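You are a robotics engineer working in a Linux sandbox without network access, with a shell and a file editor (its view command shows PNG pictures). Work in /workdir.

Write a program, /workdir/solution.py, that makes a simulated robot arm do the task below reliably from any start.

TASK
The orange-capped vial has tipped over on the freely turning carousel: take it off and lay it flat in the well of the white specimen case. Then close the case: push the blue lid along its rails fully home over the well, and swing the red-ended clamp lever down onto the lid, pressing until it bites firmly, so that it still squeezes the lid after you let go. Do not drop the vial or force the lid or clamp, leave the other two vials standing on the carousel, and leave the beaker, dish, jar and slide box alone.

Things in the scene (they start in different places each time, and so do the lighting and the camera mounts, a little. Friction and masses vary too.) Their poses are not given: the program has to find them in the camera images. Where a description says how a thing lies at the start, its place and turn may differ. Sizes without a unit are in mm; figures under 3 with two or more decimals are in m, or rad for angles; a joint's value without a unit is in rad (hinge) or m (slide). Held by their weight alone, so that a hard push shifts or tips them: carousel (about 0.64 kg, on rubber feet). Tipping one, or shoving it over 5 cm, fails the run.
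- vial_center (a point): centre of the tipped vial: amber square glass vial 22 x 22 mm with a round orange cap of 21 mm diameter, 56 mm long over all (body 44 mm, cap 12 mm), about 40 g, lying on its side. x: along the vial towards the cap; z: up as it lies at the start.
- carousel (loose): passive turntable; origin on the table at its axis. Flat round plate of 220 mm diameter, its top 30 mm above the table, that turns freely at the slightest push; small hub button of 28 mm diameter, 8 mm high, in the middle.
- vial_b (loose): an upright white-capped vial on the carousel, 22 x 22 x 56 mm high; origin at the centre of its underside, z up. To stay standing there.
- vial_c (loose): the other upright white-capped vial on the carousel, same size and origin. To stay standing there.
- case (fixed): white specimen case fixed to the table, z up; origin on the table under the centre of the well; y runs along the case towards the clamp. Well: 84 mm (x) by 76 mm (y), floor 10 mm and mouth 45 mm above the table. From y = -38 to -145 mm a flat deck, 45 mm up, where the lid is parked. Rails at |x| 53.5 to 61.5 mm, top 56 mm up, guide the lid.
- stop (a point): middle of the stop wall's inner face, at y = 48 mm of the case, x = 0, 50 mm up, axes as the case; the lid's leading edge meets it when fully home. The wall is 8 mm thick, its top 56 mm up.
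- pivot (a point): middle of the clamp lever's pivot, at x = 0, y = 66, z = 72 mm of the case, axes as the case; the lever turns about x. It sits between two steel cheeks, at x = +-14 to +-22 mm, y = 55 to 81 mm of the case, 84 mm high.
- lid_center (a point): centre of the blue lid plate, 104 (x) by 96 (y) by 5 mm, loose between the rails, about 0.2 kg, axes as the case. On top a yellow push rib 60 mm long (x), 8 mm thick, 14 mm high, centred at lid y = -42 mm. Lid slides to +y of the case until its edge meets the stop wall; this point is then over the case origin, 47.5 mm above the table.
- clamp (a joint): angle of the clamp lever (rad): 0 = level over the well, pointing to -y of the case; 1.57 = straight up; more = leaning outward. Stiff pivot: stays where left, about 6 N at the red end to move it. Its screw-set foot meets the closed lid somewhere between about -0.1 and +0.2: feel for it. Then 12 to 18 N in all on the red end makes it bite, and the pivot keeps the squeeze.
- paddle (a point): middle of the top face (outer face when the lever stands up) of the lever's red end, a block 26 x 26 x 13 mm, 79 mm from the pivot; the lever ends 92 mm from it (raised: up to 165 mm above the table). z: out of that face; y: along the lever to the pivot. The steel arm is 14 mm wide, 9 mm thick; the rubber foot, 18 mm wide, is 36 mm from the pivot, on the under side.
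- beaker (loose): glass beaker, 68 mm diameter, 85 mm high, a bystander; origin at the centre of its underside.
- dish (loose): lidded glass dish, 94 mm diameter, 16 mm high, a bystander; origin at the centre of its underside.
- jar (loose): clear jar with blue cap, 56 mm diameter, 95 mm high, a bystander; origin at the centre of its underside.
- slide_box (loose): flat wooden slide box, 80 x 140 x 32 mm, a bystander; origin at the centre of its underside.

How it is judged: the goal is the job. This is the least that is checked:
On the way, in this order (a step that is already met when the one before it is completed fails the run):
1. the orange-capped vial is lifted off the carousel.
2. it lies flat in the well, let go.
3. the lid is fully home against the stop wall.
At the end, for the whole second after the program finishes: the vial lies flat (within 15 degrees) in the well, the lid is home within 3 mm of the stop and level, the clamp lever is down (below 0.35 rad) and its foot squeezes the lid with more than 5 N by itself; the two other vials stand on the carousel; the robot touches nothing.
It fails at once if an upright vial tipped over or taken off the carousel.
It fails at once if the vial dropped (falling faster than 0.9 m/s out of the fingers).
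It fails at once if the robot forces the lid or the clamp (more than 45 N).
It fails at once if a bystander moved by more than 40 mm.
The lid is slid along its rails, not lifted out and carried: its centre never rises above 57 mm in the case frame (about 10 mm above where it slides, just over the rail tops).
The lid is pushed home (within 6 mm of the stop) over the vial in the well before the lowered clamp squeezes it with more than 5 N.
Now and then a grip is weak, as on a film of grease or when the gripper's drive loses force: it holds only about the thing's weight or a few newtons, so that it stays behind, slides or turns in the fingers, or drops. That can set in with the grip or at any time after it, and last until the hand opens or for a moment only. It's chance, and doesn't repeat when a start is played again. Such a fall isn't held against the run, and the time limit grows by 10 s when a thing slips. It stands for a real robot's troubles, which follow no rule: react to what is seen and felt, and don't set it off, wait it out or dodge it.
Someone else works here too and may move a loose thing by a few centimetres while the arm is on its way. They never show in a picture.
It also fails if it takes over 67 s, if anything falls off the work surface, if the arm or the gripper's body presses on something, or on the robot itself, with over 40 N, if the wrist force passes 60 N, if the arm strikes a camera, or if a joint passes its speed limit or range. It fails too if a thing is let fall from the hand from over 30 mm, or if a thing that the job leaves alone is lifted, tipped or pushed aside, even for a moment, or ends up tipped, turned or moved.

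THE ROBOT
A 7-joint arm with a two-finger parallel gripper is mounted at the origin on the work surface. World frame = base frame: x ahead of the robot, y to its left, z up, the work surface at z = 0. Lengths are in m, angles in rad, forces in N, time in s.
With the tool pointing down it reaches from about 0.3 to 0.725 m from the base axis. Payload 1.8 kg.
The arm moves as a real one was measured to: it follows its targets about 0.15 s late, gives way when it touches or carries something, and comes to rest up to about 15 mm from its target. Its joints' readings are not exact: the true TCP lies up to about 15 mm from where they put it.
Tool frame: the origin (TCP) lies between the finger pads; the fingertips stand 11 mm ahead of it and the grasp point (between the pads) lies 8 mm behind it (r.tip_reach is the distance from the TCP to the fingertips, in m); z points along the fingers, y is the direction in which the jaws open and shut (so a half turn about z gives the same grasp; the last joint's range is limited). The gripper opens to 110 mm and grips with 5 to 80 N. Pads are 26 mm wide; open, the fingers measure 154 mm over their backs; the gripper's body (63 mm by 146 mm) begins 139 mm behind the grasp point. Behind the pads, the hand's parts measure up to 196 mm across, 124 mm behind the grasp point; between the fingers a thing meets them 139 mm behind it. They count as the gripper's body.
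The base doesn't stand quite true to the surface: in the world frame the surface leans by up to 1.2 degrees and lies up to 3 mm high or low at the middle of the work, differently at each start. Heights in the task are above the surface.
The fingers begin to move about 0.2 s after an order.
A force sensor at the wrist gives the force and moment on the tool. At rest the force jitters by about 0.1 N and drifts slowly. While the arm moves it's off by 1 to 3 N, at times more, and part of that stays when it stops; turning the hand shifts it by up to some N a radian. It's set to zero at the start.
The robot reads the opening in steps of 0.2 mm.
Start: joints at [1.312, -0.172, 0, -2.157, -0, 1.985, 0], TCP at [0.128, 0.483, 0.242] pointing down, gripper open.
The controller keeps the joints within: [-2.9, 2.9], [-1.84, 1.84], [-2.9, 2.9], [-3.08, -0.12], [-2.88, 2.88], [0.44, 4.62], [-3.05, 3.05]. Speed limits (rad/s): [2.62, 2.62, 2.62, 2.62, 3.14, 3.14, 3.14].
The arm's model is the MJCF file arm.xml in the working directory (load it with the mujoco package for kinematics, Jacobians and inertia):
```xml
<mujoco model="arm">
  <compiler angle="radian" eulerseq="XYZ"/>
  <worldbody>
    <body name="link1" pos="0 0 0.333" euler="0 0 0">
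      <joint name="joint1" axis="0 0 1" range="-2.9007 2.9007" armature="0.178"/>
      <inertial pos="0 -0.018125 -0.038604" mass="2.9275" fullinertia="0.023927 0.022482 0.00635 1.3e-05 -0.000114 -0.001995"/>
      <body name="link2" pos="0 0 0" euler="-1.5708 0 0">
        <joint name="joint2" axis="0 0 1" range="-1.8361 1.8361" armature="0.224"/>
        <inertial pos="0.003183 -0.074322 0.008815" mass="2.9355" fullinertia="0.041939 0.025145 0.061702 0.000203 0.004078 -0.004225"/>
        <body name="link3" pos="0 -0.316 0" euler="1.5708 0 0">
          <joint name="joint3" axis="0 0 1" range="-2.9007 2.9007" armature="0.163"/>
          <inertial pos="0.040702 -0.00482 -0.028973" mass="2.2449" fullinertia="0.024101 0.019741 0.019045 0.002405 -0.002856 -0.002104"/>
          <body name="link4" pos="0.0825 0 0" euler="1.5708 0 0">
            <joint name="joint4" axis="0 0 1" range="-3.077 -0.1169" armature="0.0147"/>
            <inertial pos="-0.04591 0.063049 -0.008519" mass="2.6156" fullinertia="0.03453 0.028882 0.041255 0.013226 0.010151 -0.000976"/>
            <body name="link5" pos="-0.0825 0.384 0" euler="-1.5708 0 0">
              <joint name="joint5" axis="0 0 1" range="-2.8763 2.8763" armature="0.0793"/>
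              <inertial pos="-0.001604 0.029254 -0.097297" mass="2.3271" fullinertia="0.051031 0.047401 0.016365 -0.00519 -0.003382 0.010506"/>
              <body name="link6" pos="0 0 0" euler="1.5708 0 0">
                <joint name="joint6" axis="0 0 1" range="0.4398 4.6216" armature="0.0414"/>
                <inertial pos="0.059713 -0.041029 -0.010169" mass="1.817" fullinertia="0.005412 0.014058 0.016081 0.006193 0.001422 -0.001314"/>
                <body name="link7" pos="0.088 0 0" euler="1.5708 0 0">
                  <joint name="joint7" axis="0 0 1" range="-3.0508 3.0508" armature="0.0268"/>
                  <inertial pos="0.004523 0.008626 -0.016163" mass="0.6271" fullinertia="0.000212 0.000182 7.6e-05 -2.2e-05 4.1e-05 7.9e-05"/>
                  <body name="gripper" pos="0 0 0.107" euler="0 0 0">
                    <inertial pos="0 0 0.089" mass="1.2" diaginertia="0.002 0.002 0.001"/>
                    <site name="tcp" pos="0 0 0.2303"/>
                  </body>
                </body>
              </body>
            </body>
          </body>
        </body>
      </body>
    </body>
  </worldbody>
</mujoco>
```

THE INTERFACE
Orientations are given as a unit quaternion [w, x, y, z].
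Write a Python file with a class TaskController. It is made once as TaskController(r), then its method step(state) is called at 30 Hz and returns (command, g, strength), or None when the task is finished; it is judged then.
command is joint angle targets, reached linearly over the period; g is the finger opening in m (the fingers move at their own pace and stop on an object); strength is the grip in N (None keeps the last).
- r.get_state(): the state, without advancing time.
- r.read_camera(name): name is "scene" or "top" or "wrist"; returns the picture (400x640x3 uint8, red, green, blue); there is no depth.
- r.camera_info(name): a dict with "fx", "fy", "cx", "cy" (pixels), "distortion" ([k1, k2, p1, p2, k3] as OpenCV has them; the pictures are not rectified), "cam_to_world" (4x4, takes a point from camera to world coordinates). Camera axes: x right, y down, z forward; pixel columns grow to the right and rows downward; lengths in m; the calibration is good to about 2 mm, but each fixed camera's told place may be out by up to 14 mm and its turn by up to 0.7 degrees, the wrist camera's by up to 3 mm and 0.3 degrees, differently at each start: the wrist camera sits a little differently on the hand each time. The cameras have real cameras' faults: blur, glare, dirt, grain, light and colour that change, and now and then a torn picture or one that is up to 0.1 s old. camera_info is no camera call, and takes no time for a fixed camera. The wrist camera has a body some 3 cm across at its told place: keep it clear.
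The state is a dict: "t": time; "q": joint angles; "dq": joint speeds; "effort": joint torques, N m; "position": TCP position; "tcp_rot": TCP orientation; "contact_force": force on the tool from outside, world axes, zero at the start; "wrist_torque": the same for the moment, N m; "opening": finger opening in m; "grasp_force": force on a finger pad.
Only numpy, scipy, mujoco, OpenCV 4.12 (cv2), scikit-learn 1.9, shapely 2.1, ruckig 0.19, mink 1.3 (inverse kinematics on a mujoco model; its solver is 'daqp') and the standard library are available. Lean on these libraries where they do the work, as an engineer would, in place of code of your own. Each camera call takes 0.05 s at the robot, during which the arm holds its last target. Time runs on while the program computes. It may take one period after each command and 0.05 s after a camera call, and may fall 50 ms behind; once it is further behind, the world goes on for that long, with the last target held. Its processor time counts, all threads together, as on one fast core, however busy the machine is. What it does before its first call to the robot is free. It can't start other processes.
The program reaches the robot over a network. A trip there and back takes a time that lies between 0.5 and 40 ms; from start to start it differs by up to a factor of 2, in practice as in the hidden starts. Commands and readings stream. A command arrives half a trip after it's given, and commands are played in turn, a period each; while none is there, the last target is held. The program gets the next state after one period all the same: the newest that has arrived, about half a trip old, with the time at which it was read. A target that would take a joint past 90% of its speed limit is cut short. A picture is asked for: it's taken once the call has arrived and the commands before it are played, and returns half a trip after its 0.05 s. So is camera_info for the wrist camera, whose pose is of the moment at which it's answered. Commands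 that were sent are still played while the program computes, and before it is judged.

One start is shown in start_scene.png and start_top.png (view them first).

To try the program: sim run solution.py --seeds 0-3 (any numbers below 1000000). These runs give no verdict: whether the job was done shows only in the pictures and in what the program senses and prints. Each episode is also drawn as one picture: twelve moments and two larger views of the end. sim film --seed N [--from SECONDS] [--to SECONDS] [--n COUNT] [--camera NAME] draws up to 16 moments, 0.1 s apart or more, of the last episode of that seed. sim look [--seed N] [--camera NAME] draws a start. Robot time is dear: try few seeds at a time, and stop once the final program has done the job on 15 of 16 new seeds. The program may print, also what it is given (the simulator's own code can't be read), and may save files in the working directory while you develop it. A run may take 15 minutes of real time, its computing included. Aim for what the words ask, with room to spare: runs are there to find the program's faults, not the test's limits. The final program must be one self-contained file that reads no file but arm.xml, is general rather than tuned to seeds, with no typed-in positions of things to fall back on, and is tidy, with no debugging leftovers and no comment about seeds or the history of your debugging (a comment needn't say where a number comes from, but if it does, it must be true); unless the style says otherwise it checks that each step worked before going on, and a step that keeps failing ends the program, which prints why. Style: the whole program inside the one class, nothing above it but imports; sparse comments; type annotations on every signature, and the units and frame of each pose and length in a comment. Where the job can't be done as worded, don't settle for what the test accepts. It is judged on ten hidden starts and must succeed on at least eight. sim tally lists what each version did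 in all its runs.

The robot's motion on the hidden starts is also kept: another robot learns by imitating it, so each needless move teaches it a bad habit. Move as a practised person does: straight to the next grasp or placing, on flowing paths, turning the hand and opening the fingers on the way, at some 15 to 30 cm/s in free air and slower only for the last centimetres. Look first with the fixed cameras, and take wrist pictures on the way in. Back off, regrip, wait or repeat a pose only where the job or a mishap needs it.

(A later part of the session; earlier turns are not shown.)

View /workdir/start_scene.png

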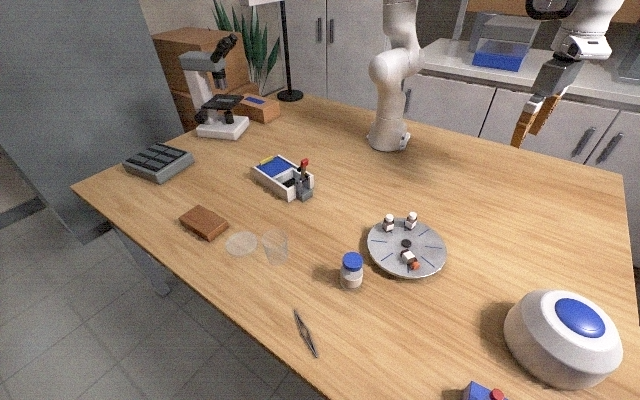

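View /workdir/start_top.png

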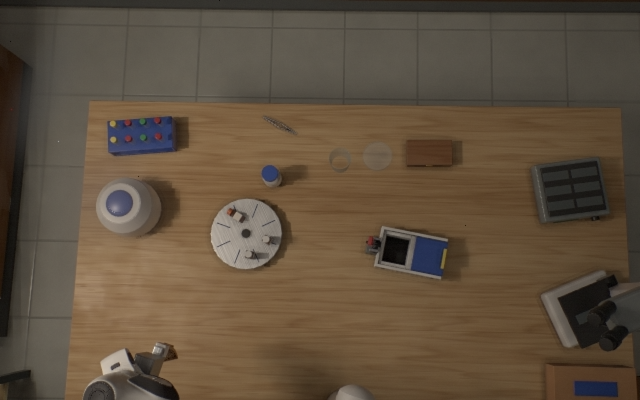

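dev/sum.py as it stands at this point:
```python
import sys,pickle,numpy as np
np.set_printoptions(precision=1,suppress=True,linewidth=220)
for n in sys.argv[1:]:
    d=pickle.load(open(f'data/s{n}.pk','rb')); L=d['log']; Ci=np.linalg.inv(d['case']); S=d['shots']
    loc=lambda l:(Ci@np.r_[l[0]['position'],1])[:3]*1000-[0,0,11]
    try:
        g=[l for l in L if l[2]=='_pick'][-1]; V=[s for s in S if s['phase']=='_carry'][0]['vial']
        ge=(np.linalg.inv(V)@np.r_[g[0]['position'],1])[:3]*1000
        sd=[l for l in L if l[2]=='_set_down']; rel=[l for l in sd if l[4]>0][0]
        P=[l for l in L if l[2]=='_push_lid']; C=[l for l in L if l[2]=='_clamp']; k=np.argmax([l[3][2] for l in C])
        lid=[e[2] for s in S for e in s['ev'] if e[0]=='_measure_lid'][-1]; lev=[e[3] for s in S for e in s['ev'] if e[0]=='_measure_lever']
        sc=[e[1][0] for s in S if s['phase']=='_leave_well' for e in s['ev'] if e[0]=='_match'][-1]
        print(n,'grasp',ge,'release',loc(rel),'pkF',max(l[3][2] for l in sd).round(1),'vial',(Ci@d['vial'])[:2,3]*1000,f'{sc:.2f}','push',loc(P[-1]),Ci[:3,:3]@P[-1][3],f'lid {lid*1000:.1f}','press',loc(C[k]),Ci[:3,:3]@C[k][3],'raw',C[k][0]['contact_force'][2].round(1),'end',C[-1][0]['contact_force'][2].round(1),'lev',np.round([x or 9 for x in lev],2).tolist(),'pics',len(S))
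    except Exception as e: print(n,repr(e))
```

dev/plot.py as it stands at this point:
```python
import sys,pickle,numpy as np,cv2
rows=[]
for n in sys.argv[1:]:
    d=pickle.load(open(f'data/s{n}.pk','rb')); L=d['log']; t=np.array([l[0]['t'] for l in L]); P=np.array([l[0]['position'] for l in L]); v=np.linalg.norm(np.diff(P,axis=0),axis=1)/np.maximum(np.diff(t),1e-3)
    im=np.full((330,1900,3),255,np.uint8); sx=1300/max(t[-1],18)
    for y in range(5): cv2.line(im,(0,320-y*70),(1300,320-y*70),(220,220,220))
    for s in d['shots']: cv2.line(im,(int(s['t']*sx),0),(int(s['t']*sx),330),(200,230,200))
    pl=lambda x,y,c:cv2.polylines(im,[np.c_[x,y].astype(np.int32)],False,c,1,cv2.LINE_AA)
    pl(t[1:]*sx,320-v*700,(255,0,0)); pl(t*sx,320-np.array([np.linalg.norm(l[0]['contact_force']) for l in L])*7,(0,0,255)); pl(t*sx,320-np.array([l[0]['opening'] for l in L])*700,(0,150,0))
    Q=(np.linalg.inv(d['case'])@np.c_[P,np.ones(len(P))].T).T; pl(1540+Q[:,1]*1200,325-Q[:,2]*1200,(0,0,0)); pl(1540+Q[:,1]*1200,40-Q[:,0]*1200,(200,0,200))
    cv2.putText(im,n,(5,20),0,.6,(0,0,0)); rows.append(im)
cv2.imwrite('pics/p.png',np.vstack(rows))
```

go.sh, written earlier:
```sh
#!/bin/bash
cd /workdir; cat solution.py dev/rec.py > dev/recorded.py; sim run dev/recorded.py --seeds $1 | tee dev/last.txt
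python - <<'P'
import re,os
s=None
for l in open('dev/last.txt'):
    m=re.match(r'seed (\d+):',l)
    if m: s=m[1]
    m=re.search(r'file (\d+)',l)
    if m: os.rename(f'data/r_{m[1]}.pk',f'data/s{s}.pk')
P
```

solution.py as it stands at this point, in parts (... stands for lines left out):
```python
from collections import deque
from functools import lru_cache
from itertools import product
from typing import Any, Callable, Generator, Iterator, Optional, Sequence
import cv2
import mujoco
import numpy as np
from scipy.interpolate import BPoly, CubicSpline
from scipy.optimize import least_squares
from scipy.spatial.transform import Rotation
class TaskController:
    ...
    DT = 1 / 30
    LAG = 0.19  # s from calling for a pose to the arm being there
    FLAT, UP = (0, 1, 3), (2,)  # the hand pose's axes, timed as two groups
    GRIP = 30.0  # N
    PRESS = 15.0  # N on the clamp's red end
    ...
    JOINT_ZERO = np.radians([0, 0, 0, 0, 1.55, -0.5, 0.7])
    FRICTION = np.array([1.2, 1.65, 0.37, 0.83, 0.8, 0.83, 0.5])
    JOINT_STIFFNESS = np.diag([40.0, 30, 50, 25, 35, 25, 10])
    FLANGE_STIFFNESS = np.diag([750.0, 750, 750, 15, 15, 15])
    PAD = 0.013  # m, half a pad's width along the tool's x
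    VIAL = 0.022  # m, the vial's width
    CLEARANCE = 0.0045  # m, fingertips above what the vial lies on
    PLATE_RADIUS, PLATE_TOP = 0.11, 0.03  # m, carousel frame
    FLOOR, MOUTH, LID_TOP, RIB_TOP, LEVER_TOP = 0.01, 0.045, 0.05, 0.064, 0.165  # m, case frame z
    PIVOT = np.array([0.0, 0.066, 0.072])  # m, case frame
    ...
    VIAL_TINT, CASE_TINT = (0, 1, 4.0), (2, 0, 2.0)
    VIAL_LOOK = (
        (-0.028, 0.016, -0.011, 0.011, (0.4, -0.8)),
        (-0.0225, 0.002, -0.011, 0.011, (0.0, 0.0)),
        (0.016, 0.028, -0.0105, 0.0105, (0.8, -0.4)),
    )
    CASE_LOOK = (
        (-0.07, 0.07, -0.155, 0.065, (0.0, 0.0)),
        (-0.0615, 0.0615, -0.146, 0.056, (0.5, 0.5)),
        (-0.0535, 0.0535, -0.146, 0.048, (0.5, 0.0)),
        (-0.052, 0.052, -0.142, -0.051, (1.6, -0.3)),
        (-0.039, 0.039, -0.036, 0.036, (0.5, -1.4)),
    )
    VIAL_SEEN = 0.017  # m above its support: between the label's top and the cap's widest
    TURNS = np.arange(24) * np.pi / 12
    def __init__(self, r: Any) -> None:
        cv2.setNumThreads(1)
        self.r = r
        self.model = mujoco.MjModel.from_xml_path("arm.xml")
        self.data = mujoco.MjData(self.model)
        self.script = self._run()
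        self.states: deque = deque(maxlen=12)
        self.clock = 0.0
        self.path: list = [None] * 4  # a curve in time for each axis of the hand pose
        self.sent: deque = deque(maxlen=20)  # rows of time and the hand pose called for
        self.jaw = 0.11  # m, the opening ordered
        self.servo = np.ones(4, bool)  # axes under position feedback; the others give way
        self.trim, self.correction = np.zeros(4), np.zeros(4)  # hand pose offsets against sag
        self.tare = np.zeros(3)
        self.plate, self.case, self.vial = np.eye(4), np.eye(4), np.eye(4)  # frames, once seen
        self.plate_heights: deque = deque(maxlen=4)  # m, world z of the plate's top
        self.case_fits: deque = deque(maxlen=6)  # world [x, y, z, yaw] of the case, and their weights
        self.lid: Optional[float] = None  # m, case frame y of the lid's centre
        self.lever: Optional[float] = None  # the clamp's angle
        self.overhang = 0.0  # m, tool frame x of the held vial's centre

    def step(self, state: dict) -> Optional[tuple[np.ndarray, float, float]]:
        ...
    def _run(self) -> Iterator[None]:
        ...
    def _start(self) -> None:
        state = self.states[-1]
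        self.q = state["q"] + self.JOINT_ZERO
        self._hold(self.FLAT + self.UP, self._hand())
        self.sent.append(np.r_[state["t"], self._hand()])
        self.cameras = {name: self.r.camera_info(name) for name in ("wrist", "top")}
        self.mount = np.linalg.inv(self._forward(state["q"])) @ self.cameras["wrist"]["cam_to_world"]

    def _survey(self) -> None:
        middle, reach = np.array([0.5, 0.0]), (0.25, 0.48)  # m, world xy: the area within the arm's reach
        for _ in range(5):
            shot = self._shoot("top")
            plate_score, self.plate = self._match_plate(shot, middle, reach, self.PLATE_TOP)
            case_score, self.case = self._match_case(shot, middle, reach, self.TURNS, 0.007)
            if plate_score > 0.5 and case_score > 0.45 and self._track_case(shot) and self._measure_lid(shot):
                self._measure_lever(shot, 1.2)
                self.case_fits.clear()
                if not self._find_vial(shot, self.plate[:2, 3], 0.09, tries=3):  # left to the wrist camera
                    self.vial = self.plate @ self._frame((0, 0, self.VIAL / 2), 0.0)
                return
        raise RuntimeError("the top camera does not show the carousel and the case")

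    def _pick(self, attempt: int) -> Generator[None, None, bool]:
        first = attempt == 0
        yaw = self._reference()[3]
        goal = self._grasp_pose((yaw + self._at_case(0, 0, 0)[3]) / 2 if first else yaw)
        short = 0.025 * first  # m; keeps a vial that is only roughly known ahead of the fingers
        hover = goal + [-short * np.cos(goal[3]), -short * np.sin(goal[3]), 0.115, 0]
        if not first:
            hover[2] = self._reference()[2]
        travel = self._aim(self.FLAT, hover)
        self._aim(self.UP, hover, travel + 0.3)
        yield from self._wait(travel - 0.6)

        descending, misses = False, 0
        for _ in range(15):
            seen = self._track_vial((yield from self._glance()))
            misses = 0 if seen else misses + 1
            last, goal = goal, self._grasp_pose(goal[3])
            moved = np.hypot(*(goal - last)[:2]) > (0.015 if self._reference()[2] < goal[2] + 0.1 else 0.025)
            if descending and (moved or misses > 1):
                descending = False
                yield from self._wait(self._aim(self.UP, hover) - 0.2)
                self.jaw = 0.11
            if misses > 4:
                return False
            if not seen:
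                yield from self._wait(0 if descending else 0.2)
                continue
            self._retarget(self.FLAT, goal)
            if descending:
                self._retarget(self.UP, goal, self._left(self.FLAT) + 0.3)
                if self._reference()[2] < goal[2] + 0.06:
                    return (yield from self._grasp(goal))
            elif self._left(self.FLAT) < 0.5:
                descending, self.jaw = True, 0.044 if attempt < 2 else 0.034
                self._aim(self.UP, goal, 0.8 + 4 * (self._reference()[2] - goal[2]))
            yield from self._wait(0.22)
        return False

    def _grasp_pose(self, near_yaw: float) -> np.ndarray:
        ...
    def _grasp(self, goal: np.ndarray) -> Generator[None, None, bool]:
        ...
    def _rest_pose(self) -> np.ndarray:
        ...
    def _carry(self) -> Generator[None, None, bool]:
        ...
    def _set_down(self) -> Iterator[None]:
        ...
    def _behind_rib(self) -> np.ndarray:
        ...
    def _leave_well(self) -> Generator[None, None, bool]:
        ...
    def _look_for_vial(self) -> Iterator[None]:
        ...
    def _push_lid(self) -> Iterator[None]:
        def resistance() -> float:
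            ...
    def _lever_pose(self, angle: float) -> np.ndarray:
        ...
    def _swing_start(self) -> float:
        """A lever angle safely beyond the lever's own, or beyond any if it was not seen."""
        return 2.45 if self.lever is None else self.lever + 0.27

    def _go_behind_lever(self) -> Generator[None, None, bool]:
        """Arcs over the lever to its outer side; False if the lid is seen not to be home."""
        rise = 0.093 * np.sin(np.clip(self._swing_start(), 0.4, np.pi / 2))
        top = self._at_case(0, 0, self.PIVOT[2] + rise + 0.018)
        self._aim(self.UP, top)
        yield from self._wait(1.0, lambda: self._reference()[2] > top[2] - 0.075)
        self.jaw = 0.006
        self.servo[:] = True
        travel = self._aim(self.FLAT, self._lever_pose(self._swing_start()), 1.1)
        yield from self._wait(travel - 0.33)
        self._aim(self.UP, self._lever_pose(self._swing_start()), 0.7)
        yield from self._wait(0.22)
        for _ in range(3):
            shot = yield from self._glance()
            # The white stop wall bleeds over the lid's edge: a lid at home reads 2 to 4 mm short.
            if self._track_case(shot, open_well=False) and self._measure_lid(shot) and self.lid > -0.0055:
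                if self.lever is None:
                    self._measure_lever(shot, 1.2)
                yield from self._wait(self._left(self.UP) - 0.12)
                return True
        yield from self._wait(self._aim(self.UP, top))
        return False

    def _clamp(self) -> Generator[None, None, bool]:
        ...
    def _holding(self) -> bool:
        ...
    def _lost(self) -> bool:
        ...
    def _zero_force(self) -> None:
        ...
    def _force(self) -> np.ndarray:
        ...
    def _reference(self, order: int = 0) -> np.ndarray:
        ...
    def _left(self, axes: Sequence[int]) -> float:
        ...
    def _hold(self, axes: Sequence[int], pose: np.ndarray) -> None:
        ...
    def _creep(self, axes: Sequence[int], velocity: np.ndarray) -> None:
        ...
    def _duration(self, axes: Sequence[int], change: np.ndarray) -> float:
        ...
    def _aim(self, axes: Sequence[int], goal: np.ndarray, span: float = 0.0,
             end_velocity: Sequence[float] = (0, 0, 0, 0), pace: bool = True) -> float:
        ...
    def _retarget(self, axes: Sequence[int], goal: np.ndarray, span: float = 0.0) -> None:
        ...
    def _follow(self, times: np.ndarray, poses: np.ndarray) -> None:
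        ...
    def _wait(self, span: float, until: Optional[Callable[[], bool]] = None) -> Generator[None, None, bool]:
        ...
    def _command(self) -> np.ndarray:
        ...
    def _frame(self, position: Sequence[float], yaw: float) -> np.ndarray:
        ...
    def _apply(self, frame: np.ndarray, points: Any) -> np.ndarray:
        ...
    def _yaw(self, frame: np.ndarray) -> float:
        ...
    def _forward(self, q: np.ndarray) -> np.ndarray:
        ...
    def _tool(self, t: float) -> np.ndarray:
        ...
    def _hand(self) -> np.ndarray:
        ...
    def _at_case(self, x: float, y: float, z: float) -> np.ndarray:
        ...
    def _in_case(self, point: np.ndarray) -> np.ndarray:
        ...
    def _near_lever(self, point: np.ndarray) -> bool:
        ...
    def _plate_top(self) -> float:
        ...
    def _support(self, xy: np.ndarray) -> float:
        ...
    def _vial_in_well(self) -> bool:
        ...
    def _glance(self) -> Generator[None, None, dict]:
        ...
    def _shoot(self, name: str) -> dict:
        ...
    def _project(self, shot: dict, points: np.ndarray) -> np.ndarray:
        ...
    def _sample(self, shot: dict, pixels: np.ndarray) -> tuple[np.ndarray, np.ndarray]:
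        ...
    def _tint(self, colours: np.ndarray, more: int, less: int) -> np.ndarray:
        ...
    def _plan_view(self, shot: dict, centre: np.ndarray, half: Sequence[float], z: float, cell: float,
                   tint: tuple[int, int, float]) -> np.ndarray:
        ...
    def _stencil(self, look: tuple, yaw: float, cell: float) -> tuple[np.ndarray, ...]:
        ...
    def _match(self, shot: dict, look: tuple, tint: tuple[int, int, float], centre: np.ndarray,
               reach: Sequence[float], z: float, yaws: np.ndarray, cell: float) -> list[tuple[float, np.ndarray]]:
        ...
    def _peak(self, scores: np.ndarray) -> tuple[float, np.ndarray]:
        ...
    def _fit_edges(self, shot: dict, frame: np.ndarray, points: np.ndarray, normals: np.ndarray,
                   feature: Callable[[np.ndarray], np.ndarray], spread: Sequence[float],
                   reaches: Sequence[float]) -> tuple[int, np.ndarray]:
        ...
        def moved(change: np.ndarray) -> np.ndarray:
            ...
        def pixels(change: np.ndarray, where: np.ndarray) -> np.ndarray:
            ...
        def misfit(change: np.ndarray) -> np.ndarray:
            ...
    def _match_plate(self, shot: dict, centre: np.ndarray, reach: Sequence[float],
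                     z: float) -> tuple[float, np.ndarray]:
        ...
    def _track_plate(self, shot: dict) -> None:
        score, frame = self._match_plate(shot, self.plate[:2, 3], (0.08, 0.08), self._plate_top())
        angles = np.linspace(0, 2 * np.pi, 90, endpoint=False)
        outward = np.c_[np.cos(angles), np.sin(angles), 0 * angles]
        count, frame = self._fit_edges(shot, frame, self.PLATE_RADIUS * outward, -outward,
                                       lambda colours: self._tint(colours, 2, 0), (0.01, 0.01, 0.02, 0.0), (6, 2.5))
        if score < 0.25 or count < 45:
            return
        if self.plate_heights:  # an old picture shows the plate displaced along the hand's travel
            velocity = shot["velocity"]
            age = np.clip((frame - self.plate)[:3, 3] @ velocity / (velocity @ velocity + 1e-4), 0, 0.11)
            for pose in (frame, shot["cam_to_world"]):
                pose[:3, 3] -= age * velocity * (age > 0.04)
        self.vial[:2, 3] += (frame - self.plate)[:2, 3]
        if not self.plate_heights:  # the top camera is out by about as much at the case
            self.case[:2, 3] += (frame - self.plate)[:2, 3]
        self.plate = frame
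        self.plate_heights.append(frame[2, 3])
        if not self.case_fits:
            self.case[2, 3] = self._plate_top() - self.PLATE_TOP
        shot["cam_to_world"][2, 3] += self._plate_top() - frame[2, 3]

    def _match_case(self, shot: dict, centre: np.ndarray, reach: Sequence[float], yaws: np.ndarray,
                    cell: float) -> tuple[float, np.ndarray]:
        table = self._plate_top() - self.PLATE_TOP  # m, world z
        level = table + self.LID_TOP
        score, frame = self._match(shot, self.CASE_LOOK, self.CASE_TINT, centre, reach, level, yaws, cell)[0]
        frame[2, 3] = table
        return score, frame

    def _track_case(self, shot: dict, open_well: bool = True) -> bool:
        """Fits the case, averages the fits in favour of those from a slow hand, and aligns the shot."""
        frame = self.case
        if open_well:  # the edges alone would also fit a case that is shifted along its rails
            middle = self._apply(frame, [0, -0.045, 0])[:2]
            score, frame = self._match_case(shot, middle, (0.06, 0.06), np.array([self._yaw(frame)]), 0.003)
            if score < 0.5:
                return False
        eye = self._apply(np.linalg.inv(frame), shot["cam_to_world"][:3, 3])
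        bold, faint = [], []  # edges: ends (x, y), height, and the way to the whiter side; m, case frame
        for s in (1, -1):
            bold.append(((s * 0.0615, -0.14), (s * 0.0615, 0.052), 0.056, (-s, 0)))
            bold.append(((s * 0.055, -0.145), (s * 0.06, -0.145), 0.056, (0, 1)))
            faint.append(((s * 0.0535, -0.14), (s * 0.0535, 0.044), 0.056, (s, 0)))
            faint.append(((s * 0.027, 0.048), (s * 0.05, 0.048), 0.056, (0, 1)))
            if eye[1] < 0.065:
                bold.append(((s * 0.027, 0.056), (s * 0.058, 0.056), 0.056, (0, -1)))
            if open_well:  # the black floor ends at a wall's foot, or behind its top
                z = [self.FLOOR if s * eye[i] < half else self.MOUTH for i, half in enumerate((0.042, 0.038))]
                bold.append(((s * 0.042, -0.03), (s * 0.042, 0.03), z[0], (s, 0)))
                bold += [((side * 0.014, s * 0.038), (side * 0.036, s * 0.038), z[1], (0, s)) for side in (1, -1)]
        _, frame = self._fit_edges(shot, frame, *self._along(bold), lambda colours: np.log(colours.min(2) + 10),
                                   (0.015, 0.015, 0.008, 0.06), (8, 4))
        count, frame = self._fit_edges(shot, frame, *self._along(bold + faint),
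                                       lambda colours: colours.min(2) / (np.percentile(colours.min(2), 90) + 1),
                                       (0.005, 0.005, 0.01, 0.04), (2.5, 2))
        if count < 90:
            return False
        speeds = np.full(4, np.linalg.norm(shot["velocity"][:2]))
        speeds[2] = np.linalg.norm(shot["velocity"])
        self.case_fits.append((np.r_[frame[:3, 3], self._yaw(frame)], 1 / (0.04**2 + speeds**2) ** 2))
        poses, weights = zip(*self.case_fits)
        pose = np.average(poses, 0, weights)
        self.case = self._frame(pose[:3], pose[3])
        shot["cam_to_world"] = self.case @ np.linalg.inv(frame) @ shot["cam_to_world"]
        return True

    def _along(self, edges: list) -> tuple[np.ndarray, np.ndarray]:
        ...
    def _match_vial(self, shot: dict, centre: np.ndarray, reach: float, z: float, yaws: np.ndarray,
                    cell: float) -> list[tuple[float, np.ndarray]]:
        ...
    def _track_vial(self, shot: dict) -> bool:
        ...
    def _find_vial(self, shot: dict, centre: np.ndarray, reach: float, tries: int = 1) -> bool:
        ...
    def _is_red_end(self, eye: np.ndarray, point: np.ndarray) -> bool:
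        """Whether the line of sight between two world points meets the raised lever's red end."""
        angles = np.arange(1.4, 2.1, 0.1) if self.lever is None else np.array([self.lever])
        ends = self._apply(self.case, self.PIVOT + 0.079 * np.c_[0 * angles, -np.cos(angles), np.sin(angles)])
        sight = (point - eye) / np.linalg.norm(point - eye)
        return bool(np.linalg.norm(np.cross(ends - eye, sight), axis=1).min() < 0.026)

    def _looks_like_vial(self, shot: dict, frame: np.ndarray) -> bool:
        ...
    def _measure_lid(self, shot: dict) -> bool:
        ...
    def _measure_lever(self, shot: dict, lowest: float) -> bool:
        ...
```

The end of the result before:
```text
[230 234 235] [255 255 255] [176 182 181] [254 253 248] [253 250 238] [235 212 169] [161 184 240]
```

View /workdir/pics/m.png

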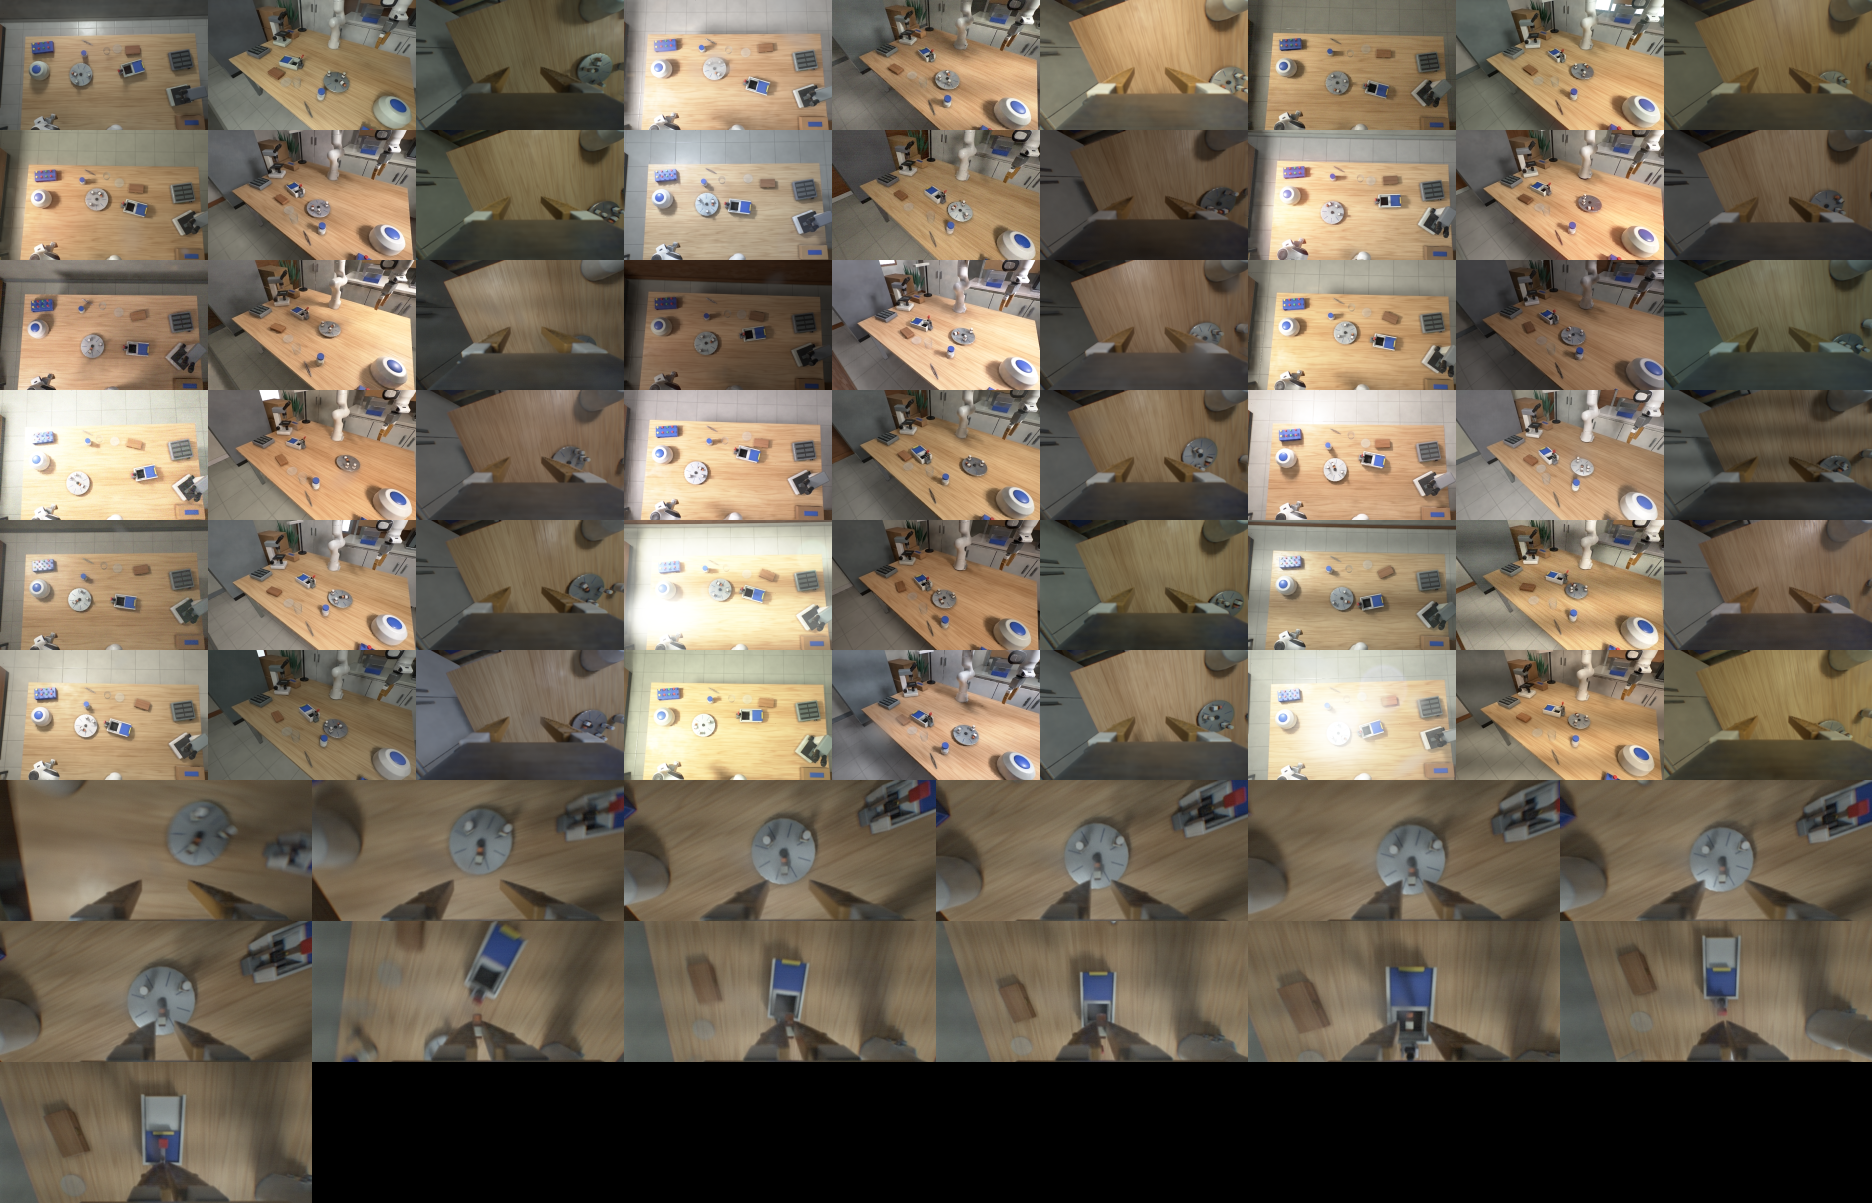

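```bash
cd /workdir && cat > dev/off4.py <<'E'
import sys; sys.path.insert(0,'.')
import pickle,glob,time,numpy as np,cv2
from solution import TaskController
np.set_printoptions(precision=3,suppress=True,linewidth=200)
class R:
    tip_reach=.011
    def read_camera(s,n): return s.d[n][0]
    def get_state(s): return s.d['st']
    def camera_info(s,n): return s.d[n+'_i']
mid,reach=np.array([.5,0]),(.25,.48); T=[]
for f in sorted(glob.glob('data/start_*.pk')):
    r=R(); r.d=pickle.load(open(f,'rb')); res={}
    for n in('top','scene'):
        c=TaskController(r); c.states.append(r.d['st']); c._start(); c.cameras['scene']=r.camera_info('scene')
        sh=c._shoot(n); ps,c.plate=c._match_plate(sh,mid,reach,.03); cs,c.case=c._match_case(sh,mid,reach,c.TURNS,.007); rough=c.case.copy()
        ok=c._track_case(sh); lid=c._measure_lid(sh); c._measure_lever(sh,1.2); v=c._find_vial(sh,c.plate[:2,3],.09,tries=3)
        res[n]=(ps,cs,ok,lid,v,c,rough)
    a,b=res['top'][5],res['scene'][5]
    print('%.2f %.2f'%res['scene'][:2],res['scene'][2:5],'dplate',((b.plate-a.plate)[:2,3]*1e3).round(),'rough',((res['scene'][6]-a.case)[:2,3]*1e3).round(),round(np.degrees(c._yaw(res['scene'][6])-c._yaw(a.case))),'dcase',((b.case-a.case)[:3,3]*1e3).round(),round(np.degrees(c._yaw(b.case)-c._yaw(a.case)),1),'lid',a.lid and round(a.lid,3),b.lid and round(b.lid,3),'lev',a.lever and round(a.lever,2),b.lever and round(b.lever,2),'vial',((b.vial-a.vial)[:2,3]*1e3).round(),round(np.degrees(c._yaw(b.vial)-c._yaw(a.vial))), res['top'][2:5])
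E
python dev/off4.py
```

```text
0.85 0.55 (True, True, True) dplate [ 24. -24.] rough [  76. -203.] -181 dcase [  73. -214.    1.] -184.9 lid -0.101 -0.101 lev 1.97 None vial [ 24. -27.] -4 (True, True, True)
0.89 0.55 (True, True, False) dplate [-24.  -8.] rough [-26.   2.] 2 dcase [-7.  1.  5.] 1.0 lid -0.092 -0.082 lev 1.78 1.79 vial [-561. -160.] -62 (True, True, True)
0.83 0.55 (True, True, False) dplate [-12.   8.] rough [ 0. 39.] -1 dcase [-20.   6. -20.] 1.5 lid -0.096 -0.089 lev 1.62 1.59 vial [-406. -206.] -68 (True, True, True)
0.89 0.51 (True, True, True) dplate [ 0. -8.] rough [ -3. -14.] 0 dcase [15.  2. 23.] 0.8 lid -0.105 -0.099 lev 1.75 1.76 vial [-4. -8.] 0 (True, True, True)
0.90 0.55 (True, True, True) dplate [ 0. -4.] rough [17. -2.] -7 dcase [16. -2.  2.] 1.8 lid -0.103 -0.099 lev 1.8 1.8 vial [-5. -6.] -2 (True, True, True)
0.66 0.56 (True, True, True) dplate [ 8. 16.] rough [12. 30.] -3 dcase [ -1.   7. -27.] 0.5 lid -0.103 -0.101 lev 1.92 1.93 vial [ 9. 19.] -18 (True, True, True)
0.84 0.54 (True, True, False) dplate [8. 8.] rough [-3. 16.] 4 dcase [24. 19. 10.] 0.2 lid -0.098 -0.092 lev 1.88 1.87 vial [-401. -177.] 26 (True, True, True)
0.87 0.55 (False, True, True) dplate [16.  8.] rough [110. -62.] -87 dcase [110. -62.  -5.] -87.2 lid -0.104 -0.093 lev 1.46 None vial [12.  8.] -12 (True, True, True)
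0.89 0.53 (True, True, False) dplate [-16.   8.] rough [-11.  32.] -6 dcase [-15.  10.  -7.] 0.7 lid -0.093 -0.087 lev 1.47 1.46 vial [-534.  -81.] 6 (True, True, True)
0.82 0.55 (True, True, False) dplate [-16.   0.] rough [  22. -173.] -178 dcase [  35. -152.    5.] -178.3 lid -0.091 -0.091 lev 1.94 None vial [-378. -291.] -58 (True, True, True)
0.85 0.58 (True, True, True) dplate [0. 4.] rough [9. 9.] -2 dcase [ 6.  5. -1.] 0.7 lid -0.11 -0.106 lev 1.72 1.73 vial [-6.  2.] 14 (True, True, True)
0.88 0.56 (True, True, True) dplate [  8. -12.] rough [ 7. -5.] -4 dcase [ -7. -20. -24.] 0.1 lid -0.108 -0.107 lev 1.51 1.57 vial [ 0. -9.] -1 (True, True, True)
0.89 0.61 (True, True, False) dplate [-24.  -8.] rough [-16.   9.] -6 dcase [-18.  -4. -11.] 0.8 lid -0.091 -0.087 lev 1.83 1.84 vial [-492. -355.] 66 (True, True, True)
0.86 0.64 (True, True, True) dplate [16. -8.] rough [14.  3.] 1 dcase [ 14. -11.  -4.] 0.1 lid -0.091 -0.088 lev 1.68 1.7 vial [16. -9.] 7 (True, True, True)
0.84 0.59 (True, True, True) dplate [12.  0.] rough [  49. -184.] -178 dcase [  30. -211.  -30.] -181.7 lid -0.1 -0.101 lev 1.86 None vial [ 6. -3.] 9 (True, True, True)
0.87 0.58 (True, True, True) dplate [ 8. -4.] rough [12. 11.] 1 dcase [ -4.  -8. -24.] 1.0 lid -0.11 -0.104 lev 1.84 1.83 vial [ 4. -9.] 8 (True, True, True)
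0.87 0.55 (True, True, False) dplate [-40. -28.] rough [  61. -142.] -88 dcase [  14. -172.  -31.] -87.8 lid -0.108 -0.069 lev 1.65 None vial [-543. -407.] 10 (True, True, True)
0.87 0.58 (True, True, True) dplate [-24. 284.] rough [  51. -197.] -178 dcase [  -3. -261.  -51.] -189.3 lid -0.098 -0.103 lev None None vial [402. 146.] -117 (True, True, False)
```

```bash
cd /workdir && cp solution.py dev/sol_v2.py && python - <<'E'
s=open('solution.py').read()
def rep(a,b):
    global s
    assert s.count(a)==1,a
    s=s.replace(a,b)
i=s.index("        for _ in range(5):\n            shot = self._shoot(\"top\")"); j=s.index("    def _pick(")
s=s[:i]+'''        for name in ("top", "scene") * 3:  # the scene camera stands in when glare blinds the top one
            shot = self._shoot(name)
            score, self.plate = self._match_plate(shot, middle, reach, self.PLATE_TOP)
            if score > 0.6 and self._find_case(shot, middle, reach):
                if not self._find_vial(shot, self.plate[:2, 3], 0.09, tries=3):  # left to the wrist camera
                    self.vial = self.plate @ self._frame((0, 0, self.VIAL / 2), 0.0)
                return
        raise RuntimeError("neither fixed camera shows the carousel and the case")

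'''+s[j:]
rep('for name in ("wrist", "top")}','for name in ("wrist", "top", "scene")}')
i=s.index("    def _match_case("); j=s.index("    def _track_case(")
s=s[:i]+'''    def _match_case(self, shot: dict, centre: np.ndarray, reach: Sequence[float], yaws: np.ndarray,
                    cell: float) -> list[tuple[float, np.ndarray]]:
        level = self._plate_top() - self.PLATE_TOP + self.LID_TOP  # m, world z
        matches = self._match(shot, self.CASE_LOOK, self.CASE_TINT, centre, reach, level, yaws, cell)
        return [(score, frame @ self._frame((0, 0, -self.LID_TOP), 0.0)) for score, frame in matches]

    def _find_case(self, shot: dict, centre: np.ndarray, reach: Sequence[float]) -> bool:
        """Takes the best match within reach (m) of a world xy that has a lid and a lever in their places."""
        for _, self.case in self._match_case(shot, centre, reach, self.TURNS, 0.007)[:12]:
            found = self._track_case(shot) and self._measure_lid(shot) and self._measure_lever(shot, 1.2)
            self.case_fits.clear()
            if found:
                return True
        return False

'''+s[j:]
rep("""np.array([self._yaw(frame)]), 0.003)
            if score < 0.5:""","""np.array([self._yaw(frame)]), 0.003)[0]
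            if score < 0.47:""")
rep("""        self.lid: Optional[float] = None  # m, case frame y of the lid's centre
        self.lever: Optional[float] = None  # the clamp's angle
""","""        self.lid = np.nan  # m, case frame y of the lid's centre, once seen
        self.lever = np.nan  # rad, the clamp's angle, once seen
""")
rep('''        """A lever angle safely beyond the lever's own, or beyond any if it was not seen."""
        return 2.45 if self.lever is None else self.lever + 0.27
''','''        """A lever angle safely beyond the lever's own."""
        return self.lever + 0.27
''')
rep("""                if self.lever is None:
                    self._measure_lever(shot, 1.2)
""","")
rep("""        angles = np.arange(1.4, 2.1, 0.1) if self.lever is None else np.array([self.lever])
        ends = self._apply(self.case, self.PIVOT + 0.079 * np.c_[0 * angles, -np.cos(angles), np.sin(angles)])
""","""        end = self._apply(self.case, self.PIVOT + 0.079 * np.array([0, -np.cos(self.lever), np.sin(self.lever)]))
""")
rep("np.linalg.norm(np.cross(ends - eye, sight), axis=1).min() < 0.026","np.linalg.norm(np.cross(end - eye, sight)) < 0.026")
open('solution.py','w').write(s)
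E
cat > dev/off5.py <<'E'
import sys; sys.path.insert(0,'.')
import pickle,glob,time,numpy as np,cv2
from solution import TaskController
np.set_printoptions(precision=3,suppress=True,linewidth=200)
class R:
    tip_reach=.011
    def read_camera(s,n): s.used.append(n); return s.top if n=='top' else s.d[n][0]
    def get_state(s): return s.d['st']
    def camera_info(s,n): return s.d[n+'_i']
def run(d,top):
    r=R(); r.d=d; r.top=top; r.used=[]; c=TaskController(r); c.states.append(d['st']); c._start(); t=time.time()
    try: c._survey()
    except RuntimeError: return None,r.used,0
    return c,r.used,time.time()-t
def glare(im,p,a):
    y,x=np.mgrid[:400,:640]; g=a*np.exp(-(np.hypot(x-p[0],y-p[1])/140)**1.5)
    return np.uint8(255*np.clip((im/255.)**2.2+g[...,None],0,1)**(1/2.2))
def diff(a,b,u,t):
    if b is None: return 'FAIL'
    dv=np.linalg.norm((b.vial-a.vial)[:2,3])*1e3
    return f"{u[-1][0]}{len(u)} p{np.linalg.norm((b.plate-a.plate)[:2,3])*1e3:2.0f} c{np.linalg.norm((b.case-a.case-b.plate+a.plate)[:2,3])*1e3:2.0f} {np.degrees(b._yaw(b.case)-b._yaw(a.case)):2.0f} l{b.lever-a.lever:5.2f} v{'--' if (b.vial[:2,3]==b.plate[:2,3]).all() else '%2.0f'%dv}"
for f in sorted(glob.glob('data/start_*.pk')):
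    d=pickle.load(open(f,'rb')); top=d['top'][0]; a,u,t=run(d,top)
    if a is None: print('FAIL'); continue
    sh=a._shoot('top'); out=[]
    b,v,t2=run(d,top*0+255); out.append(diff(a,b,v,t2)+' %.2fs'%t2)
    for F in (a.plate,a.case):
        for amp in (.3,.6,.9): out.append(diff(a,*run(d,glare(top,a._project(sh,F[:3,3]),amp))))
    print(u[-1][0],'%.2f'%t,' | '.join(out))
print(a.plate[:2,3],a.case[:3,3],np.degrees(a._yaw(a.case)),a.lever,a.lid,a.vial[:2,3])
E
python dev/off5.py
```

```text
t 0.15 s2 p34 c 6  1 l-0.04 v36 0.18s | t1 p 0 c 0  0 l 0.02 v 0 | s2 p34 c 6  1 l-0.04 v36 | s2 p34 c 6  1 l-0.04 v36 | s2 p34 c 6  1 l-0.04 v36 | s2 p34 c 6  1 l-0.04 v36 | s2 p34 c 6  1 l-0.04 v36
t 0.14 s2 p25 c20  1 l 0.01 v-- 0.18s | t1 p 0 c 0 -0 l 0.03 v-- | s2 p25 c20  1 l 0.01 v-- | s2 p25 c20  1 l 0.01 v-- | t1 p 4 c 4 -0 l 0.03 v 1 | s2 p25 c20  1 l 0.01 v-- | s2 p25 c20  1 l 0.01 v--
t 0.14 s2 p14 c 9  2 l-0.03 v-- 0.22s | s2 p14 c 9  2 l-0.03 v-- | s2 p14 c 9  2 l-0.03 v-- | s2 p14 c 9  2 l-0.03 v-- | s2 p14 c 9  2 l-0.03 v-- | s2 p14 c 9  2 l-0.03 v-- | s2 p14 c 9  2 l-0.03 v--
t 0.13 s2 p 8 c19  1 l 0.01 v 9 0.14s | t1 p 0 c 0 -0 l 0.03 v 1 | s2 p 8 c19  1 l 0.01 v 9 | s2 p 8 c19  1 l 0.01 v 9 | t1 p 4 c 4 -0 l 0.03 v 0 | s2 p 8 c19  1 l 0.01 v 9 | s2 p 8 c19  1 l 0.01 v 9
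t 0.14 s2 p 4 c16  2 l 0.00 v 7 0.14s | t1 p 0 c 0 -0 l 0.04 v 0 | s2 p 4 c16  2 l 0.00 v 7 | s2 p 4 c16  2 l 0.00 v 7 | t1 p 0 c 0 -0 l 0.04 v 0 | s2 p 4 c16  2 l 0.00 v 7 | s2 p 4 c16  2 l 0.00 v 7
t 0.13 s2 p18 c13  1 l 0.01 v21 0.14s | t1 p 4 c 4  0 l 0.04 v 0 | s2 p18 c13  1 l 0.01 v21 | s2 p18 c13  1 l 0.01 v21 | t1 p 4 c 4  0 l 0.05 v 0 | s2 p18 c13  1 l 0.01 v21 | s2 p18 c13  1 l 0.01 v21
t 0.14 s2 p11 c19  0 l-0.01 v-- 0.21s | t1 p 0 c 0 -0 l 0.03 v 0 | s2 p11 c19  0 l-0.01 v-- | s2 p11 c19  0 l-0.01 v-- | s2 p11 c19  0 l-0.01 v-- | s2 p11 c19  0 l-0.01 v-- | s2 p11 c19  0 l-0.01 v--
t 0.15 s2 p18 c 8  0 l 0.04 v14 0.30s | s2 p18 c 8  0 l 0.04 v14 | s2 p18 c 8  0 l 0.04 v14 | s2 p18 c 8  0 l 0.04 v14 | s2 p18 c 8  0 l 0.04 v14 | s2 p18 c 8  0 l 0.04 v14 | s2 p18 c 8  0 l 0.04 v14
t 0.14 s2 p18 c 2  1 l-0.01 v-- 0.17s | t1 p 0 c 0  0 l 0.01 v 0 | s2 p18 c 2  1 l-0.01 v-- | s2 p18 c 2  1 l-0.01 v-- | t1 p 0 c 0  0 l 0.01 v 0 | s2 p18 c 2  1 l-0.01 v-- | s2 p18 c 2  1 l-0.01 v--
t 0.14 s2 p16 c42 -1 l-0.07 v-- 0.22s | t1 p 4 c 4  0 l 0.00 v-- | s2 p16 c42 -1 l-0.07 v-- | s2 p16 c42 -1 l-0.07 v-- | t1 p 0 c 2 -0 l 0.00 v 0 | s2 p16 c42 -1 l-0.07 v-- | s2 p16 c42 -1 l-0.07 v--
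t 0.14 s2 p 4 c 6  1 l 0.01 v 6 0.14s | t1 p 6 c 6 -0 l 0.03 v 1 | s2 p 4 c 6  1 l 0.01 v 6 | s2 p 4 c 6  1 l 0.01 v 6 | t1 p 0 c 1 -0 l 0.03 v 0 | s2 p 4 c 6  1 l 0.01 v 6 | s2 p 4 c 6  1 l 0.01 v 6
t 0.14 s2 p14 c17  0 l 0.06 v 9 0.16s | t1 p 6 c 6 -0 l 0.01 v 1 | s2 p14 c17  0 l 0.06 v 9 | s2 p14 c17  0 l 0.06 v 9 | t1 p 6 c 5 -0 l 0.01 v 1 | s2 p14 c17  0 l 0.06 v 9 | s2 p14 c17  0 l 0.06 v 9
t 0.14 s2 p25 c 8  1 l 0.01 v-- 0.19s | t1 p 4 c 4  0 l 0.05 v 0 | s2 p25 c 8  1 l 0.01 v-- | s2 p25 c 8  1 l 0.01 v-- | s2 p25 c 8  1 l 0.01 v-- | s2 p25 c 8  1 l 0.01 v-- | s2 p25 c 8  1 l 0.01 v--
t 0.14 s2 p18 c 3  0 l 0.02 v19 0.15s | s2 p18 c 3  0 l 0.02 v19 | s2 p18 c 3  0 l 0.02 v19 | s2 p18 c 3  0 l 0.02 v19 | s2 p18 c 3  0 l 0.02 v19 | s2 p18 c 3  0 l 0.02 v19 | s2 p18 c 3  0 l 0.02 v19
t 0.13 s2 p12 c28  1 l-0.03 v 7 0.17s | t1 p 4 c 4 -0 l 0.02 v 1 | s2 p12 c28  1 l-0.03 v 7 | s2 p12 c28  1 l-0.03 v 7 | t1 p 0 c 0 -0 l 0.02 v 0 | s2 p12 c28  1 l-0.03 v 7 | s2 p12 c28  1 l-0.03 v 7
t 0.13 s2 p 9 c12  1 l-0.01 v 9 0.14s | s2 p 9 c12  1 l-0.01 v 9 | s2 p 9 c12  1 l-0.01 v 9 | s2 p 9 c12  1 l-0.01 v 9 | s2 p 9 c12  1 l-0.01 v 9 | s2 p 9 c12  1 l-0.01 v 9 | s2 p 9 c12  1 l-0.01 v 9
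t 0.14 s2 p49 c23  1 l 0.00 v-- 0.27s | s2 p49 c23  1 l 0.00 v-- | s2 p49 c23  1 l 0.00 v-- | s2 p49 c23  1 l 0.00 v-- | t1 p 0 c 1 -0 l 0.00 v 0 | s2 p49 c23  1 l 0.00 v-- | s2 p49 c23  1 l 0.00 v--
t 0.19 s2 p 0 c 0  0 l 0.00 v 0 0.19s | s2 p 0 c 0  0 l 0.00 v 0 | s2 p 0 c 0  0 l 0.00 v 0 | s2 p 0 c 0  0 l 0.00 v 0 | s2 p 0 c 0  0 l 0.00 v 0 | s2 p 0 c 0  0 l 0.00 v 0 | s2 p 0 c 0  0 l 0.00 v 0
[0.452 0.2  ] [ 0.473 -0.059  0.004] 16.71990769880072 1.52 -0.09617437731497887 [0.402 0.146]
```

```bash
cd /workdir && python - <<'E'
s=open('solution.py').read()
def rep(a,b):
    global s
    assert s.count(a)==1,a
    s=s.replace(a,b)
rep("""        for _, self.case in self._match_case(shot, centre, reach, self.TURNS, 0.007)[:12]:
""","""        for _, frame in self._match_case(shot, centre, reach, self.TURNS, 0.007)[:12]:
            self.case = frame
""")
rep("# the top camera is out by about","# the fixed camera is out by about")
open('solution.py','w').write(s)
E
cat > dev/blind.py <<'E'
_B2=TaskController
class TaskController(_B2):
    def _shoot(s,n):
        sh=super()._shoot(n)
        if n=='top': sh['image'][:]=255
        return sh
E
dev/go.sh 116; dev/go.sh 9 dev/blind.py; python dev/sum.py 116 9; python dev/plot.py 116 9
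```

View /workdir/pics/p.png

```text
seed 116: ran (18.14 s, 0.37 s of it while the program computed)
  peaks : {'wrist_N': 15.68, 'joint_speed': 0.62}
    Done: the vial is in the well, the lid is home and the clamp is pressed down.
    pick 3.7, carry 6.3, set_down 7.7, leave_well 8.5, push_lid 10.8, go_behind_lever 12.7, clamp 16.4 file 1799223490497683757
1 run
seed 9: ran (19.15 s, 0.33 s of it while the program computed)
  peaks : {'wrist_N': 14.82, 'joint_speed': 0.66}
    Done: the vial is in the well, the lid is home and the clamp is pressed down.
    pick 3.2, carry 6.8, set_down 8.2, leave_well 9.0, push_lid 11.4, go_behind_lever 13.3, clamp 17.4 file 1799223512243486471
1 run
116 grasp [-2.6  0.   4.4] release [ 0.9 -1.9 13.9] pkF 5.7 vial [0.8 2.9] 0.64 push [ -0.3 -55.4  53.2] [-0.9 -5.1 -0.1] lid -0.6 press [ 2.  -2.1 71.3] [-2.5  0.2 15.6] raw 16.0 end 1.4 lev [nan, nan, nan, nan, 1.54, 0.01] pics 13
9 grasp [-1.2  0.1  3.7] release [ 0.9  2.2 10.9] pkF 6.0 vial [0.2 1.4] 0.76 push [  0.3 -57.   53.7] [-1.8 -7.1  0.5] lid -1.7 press [-0.2 -2.8 85.3] [-3.8 -0.7 14.5] raw 14.4 end 1.4 lev [nan, 1.92, 0.04] pics 14
```

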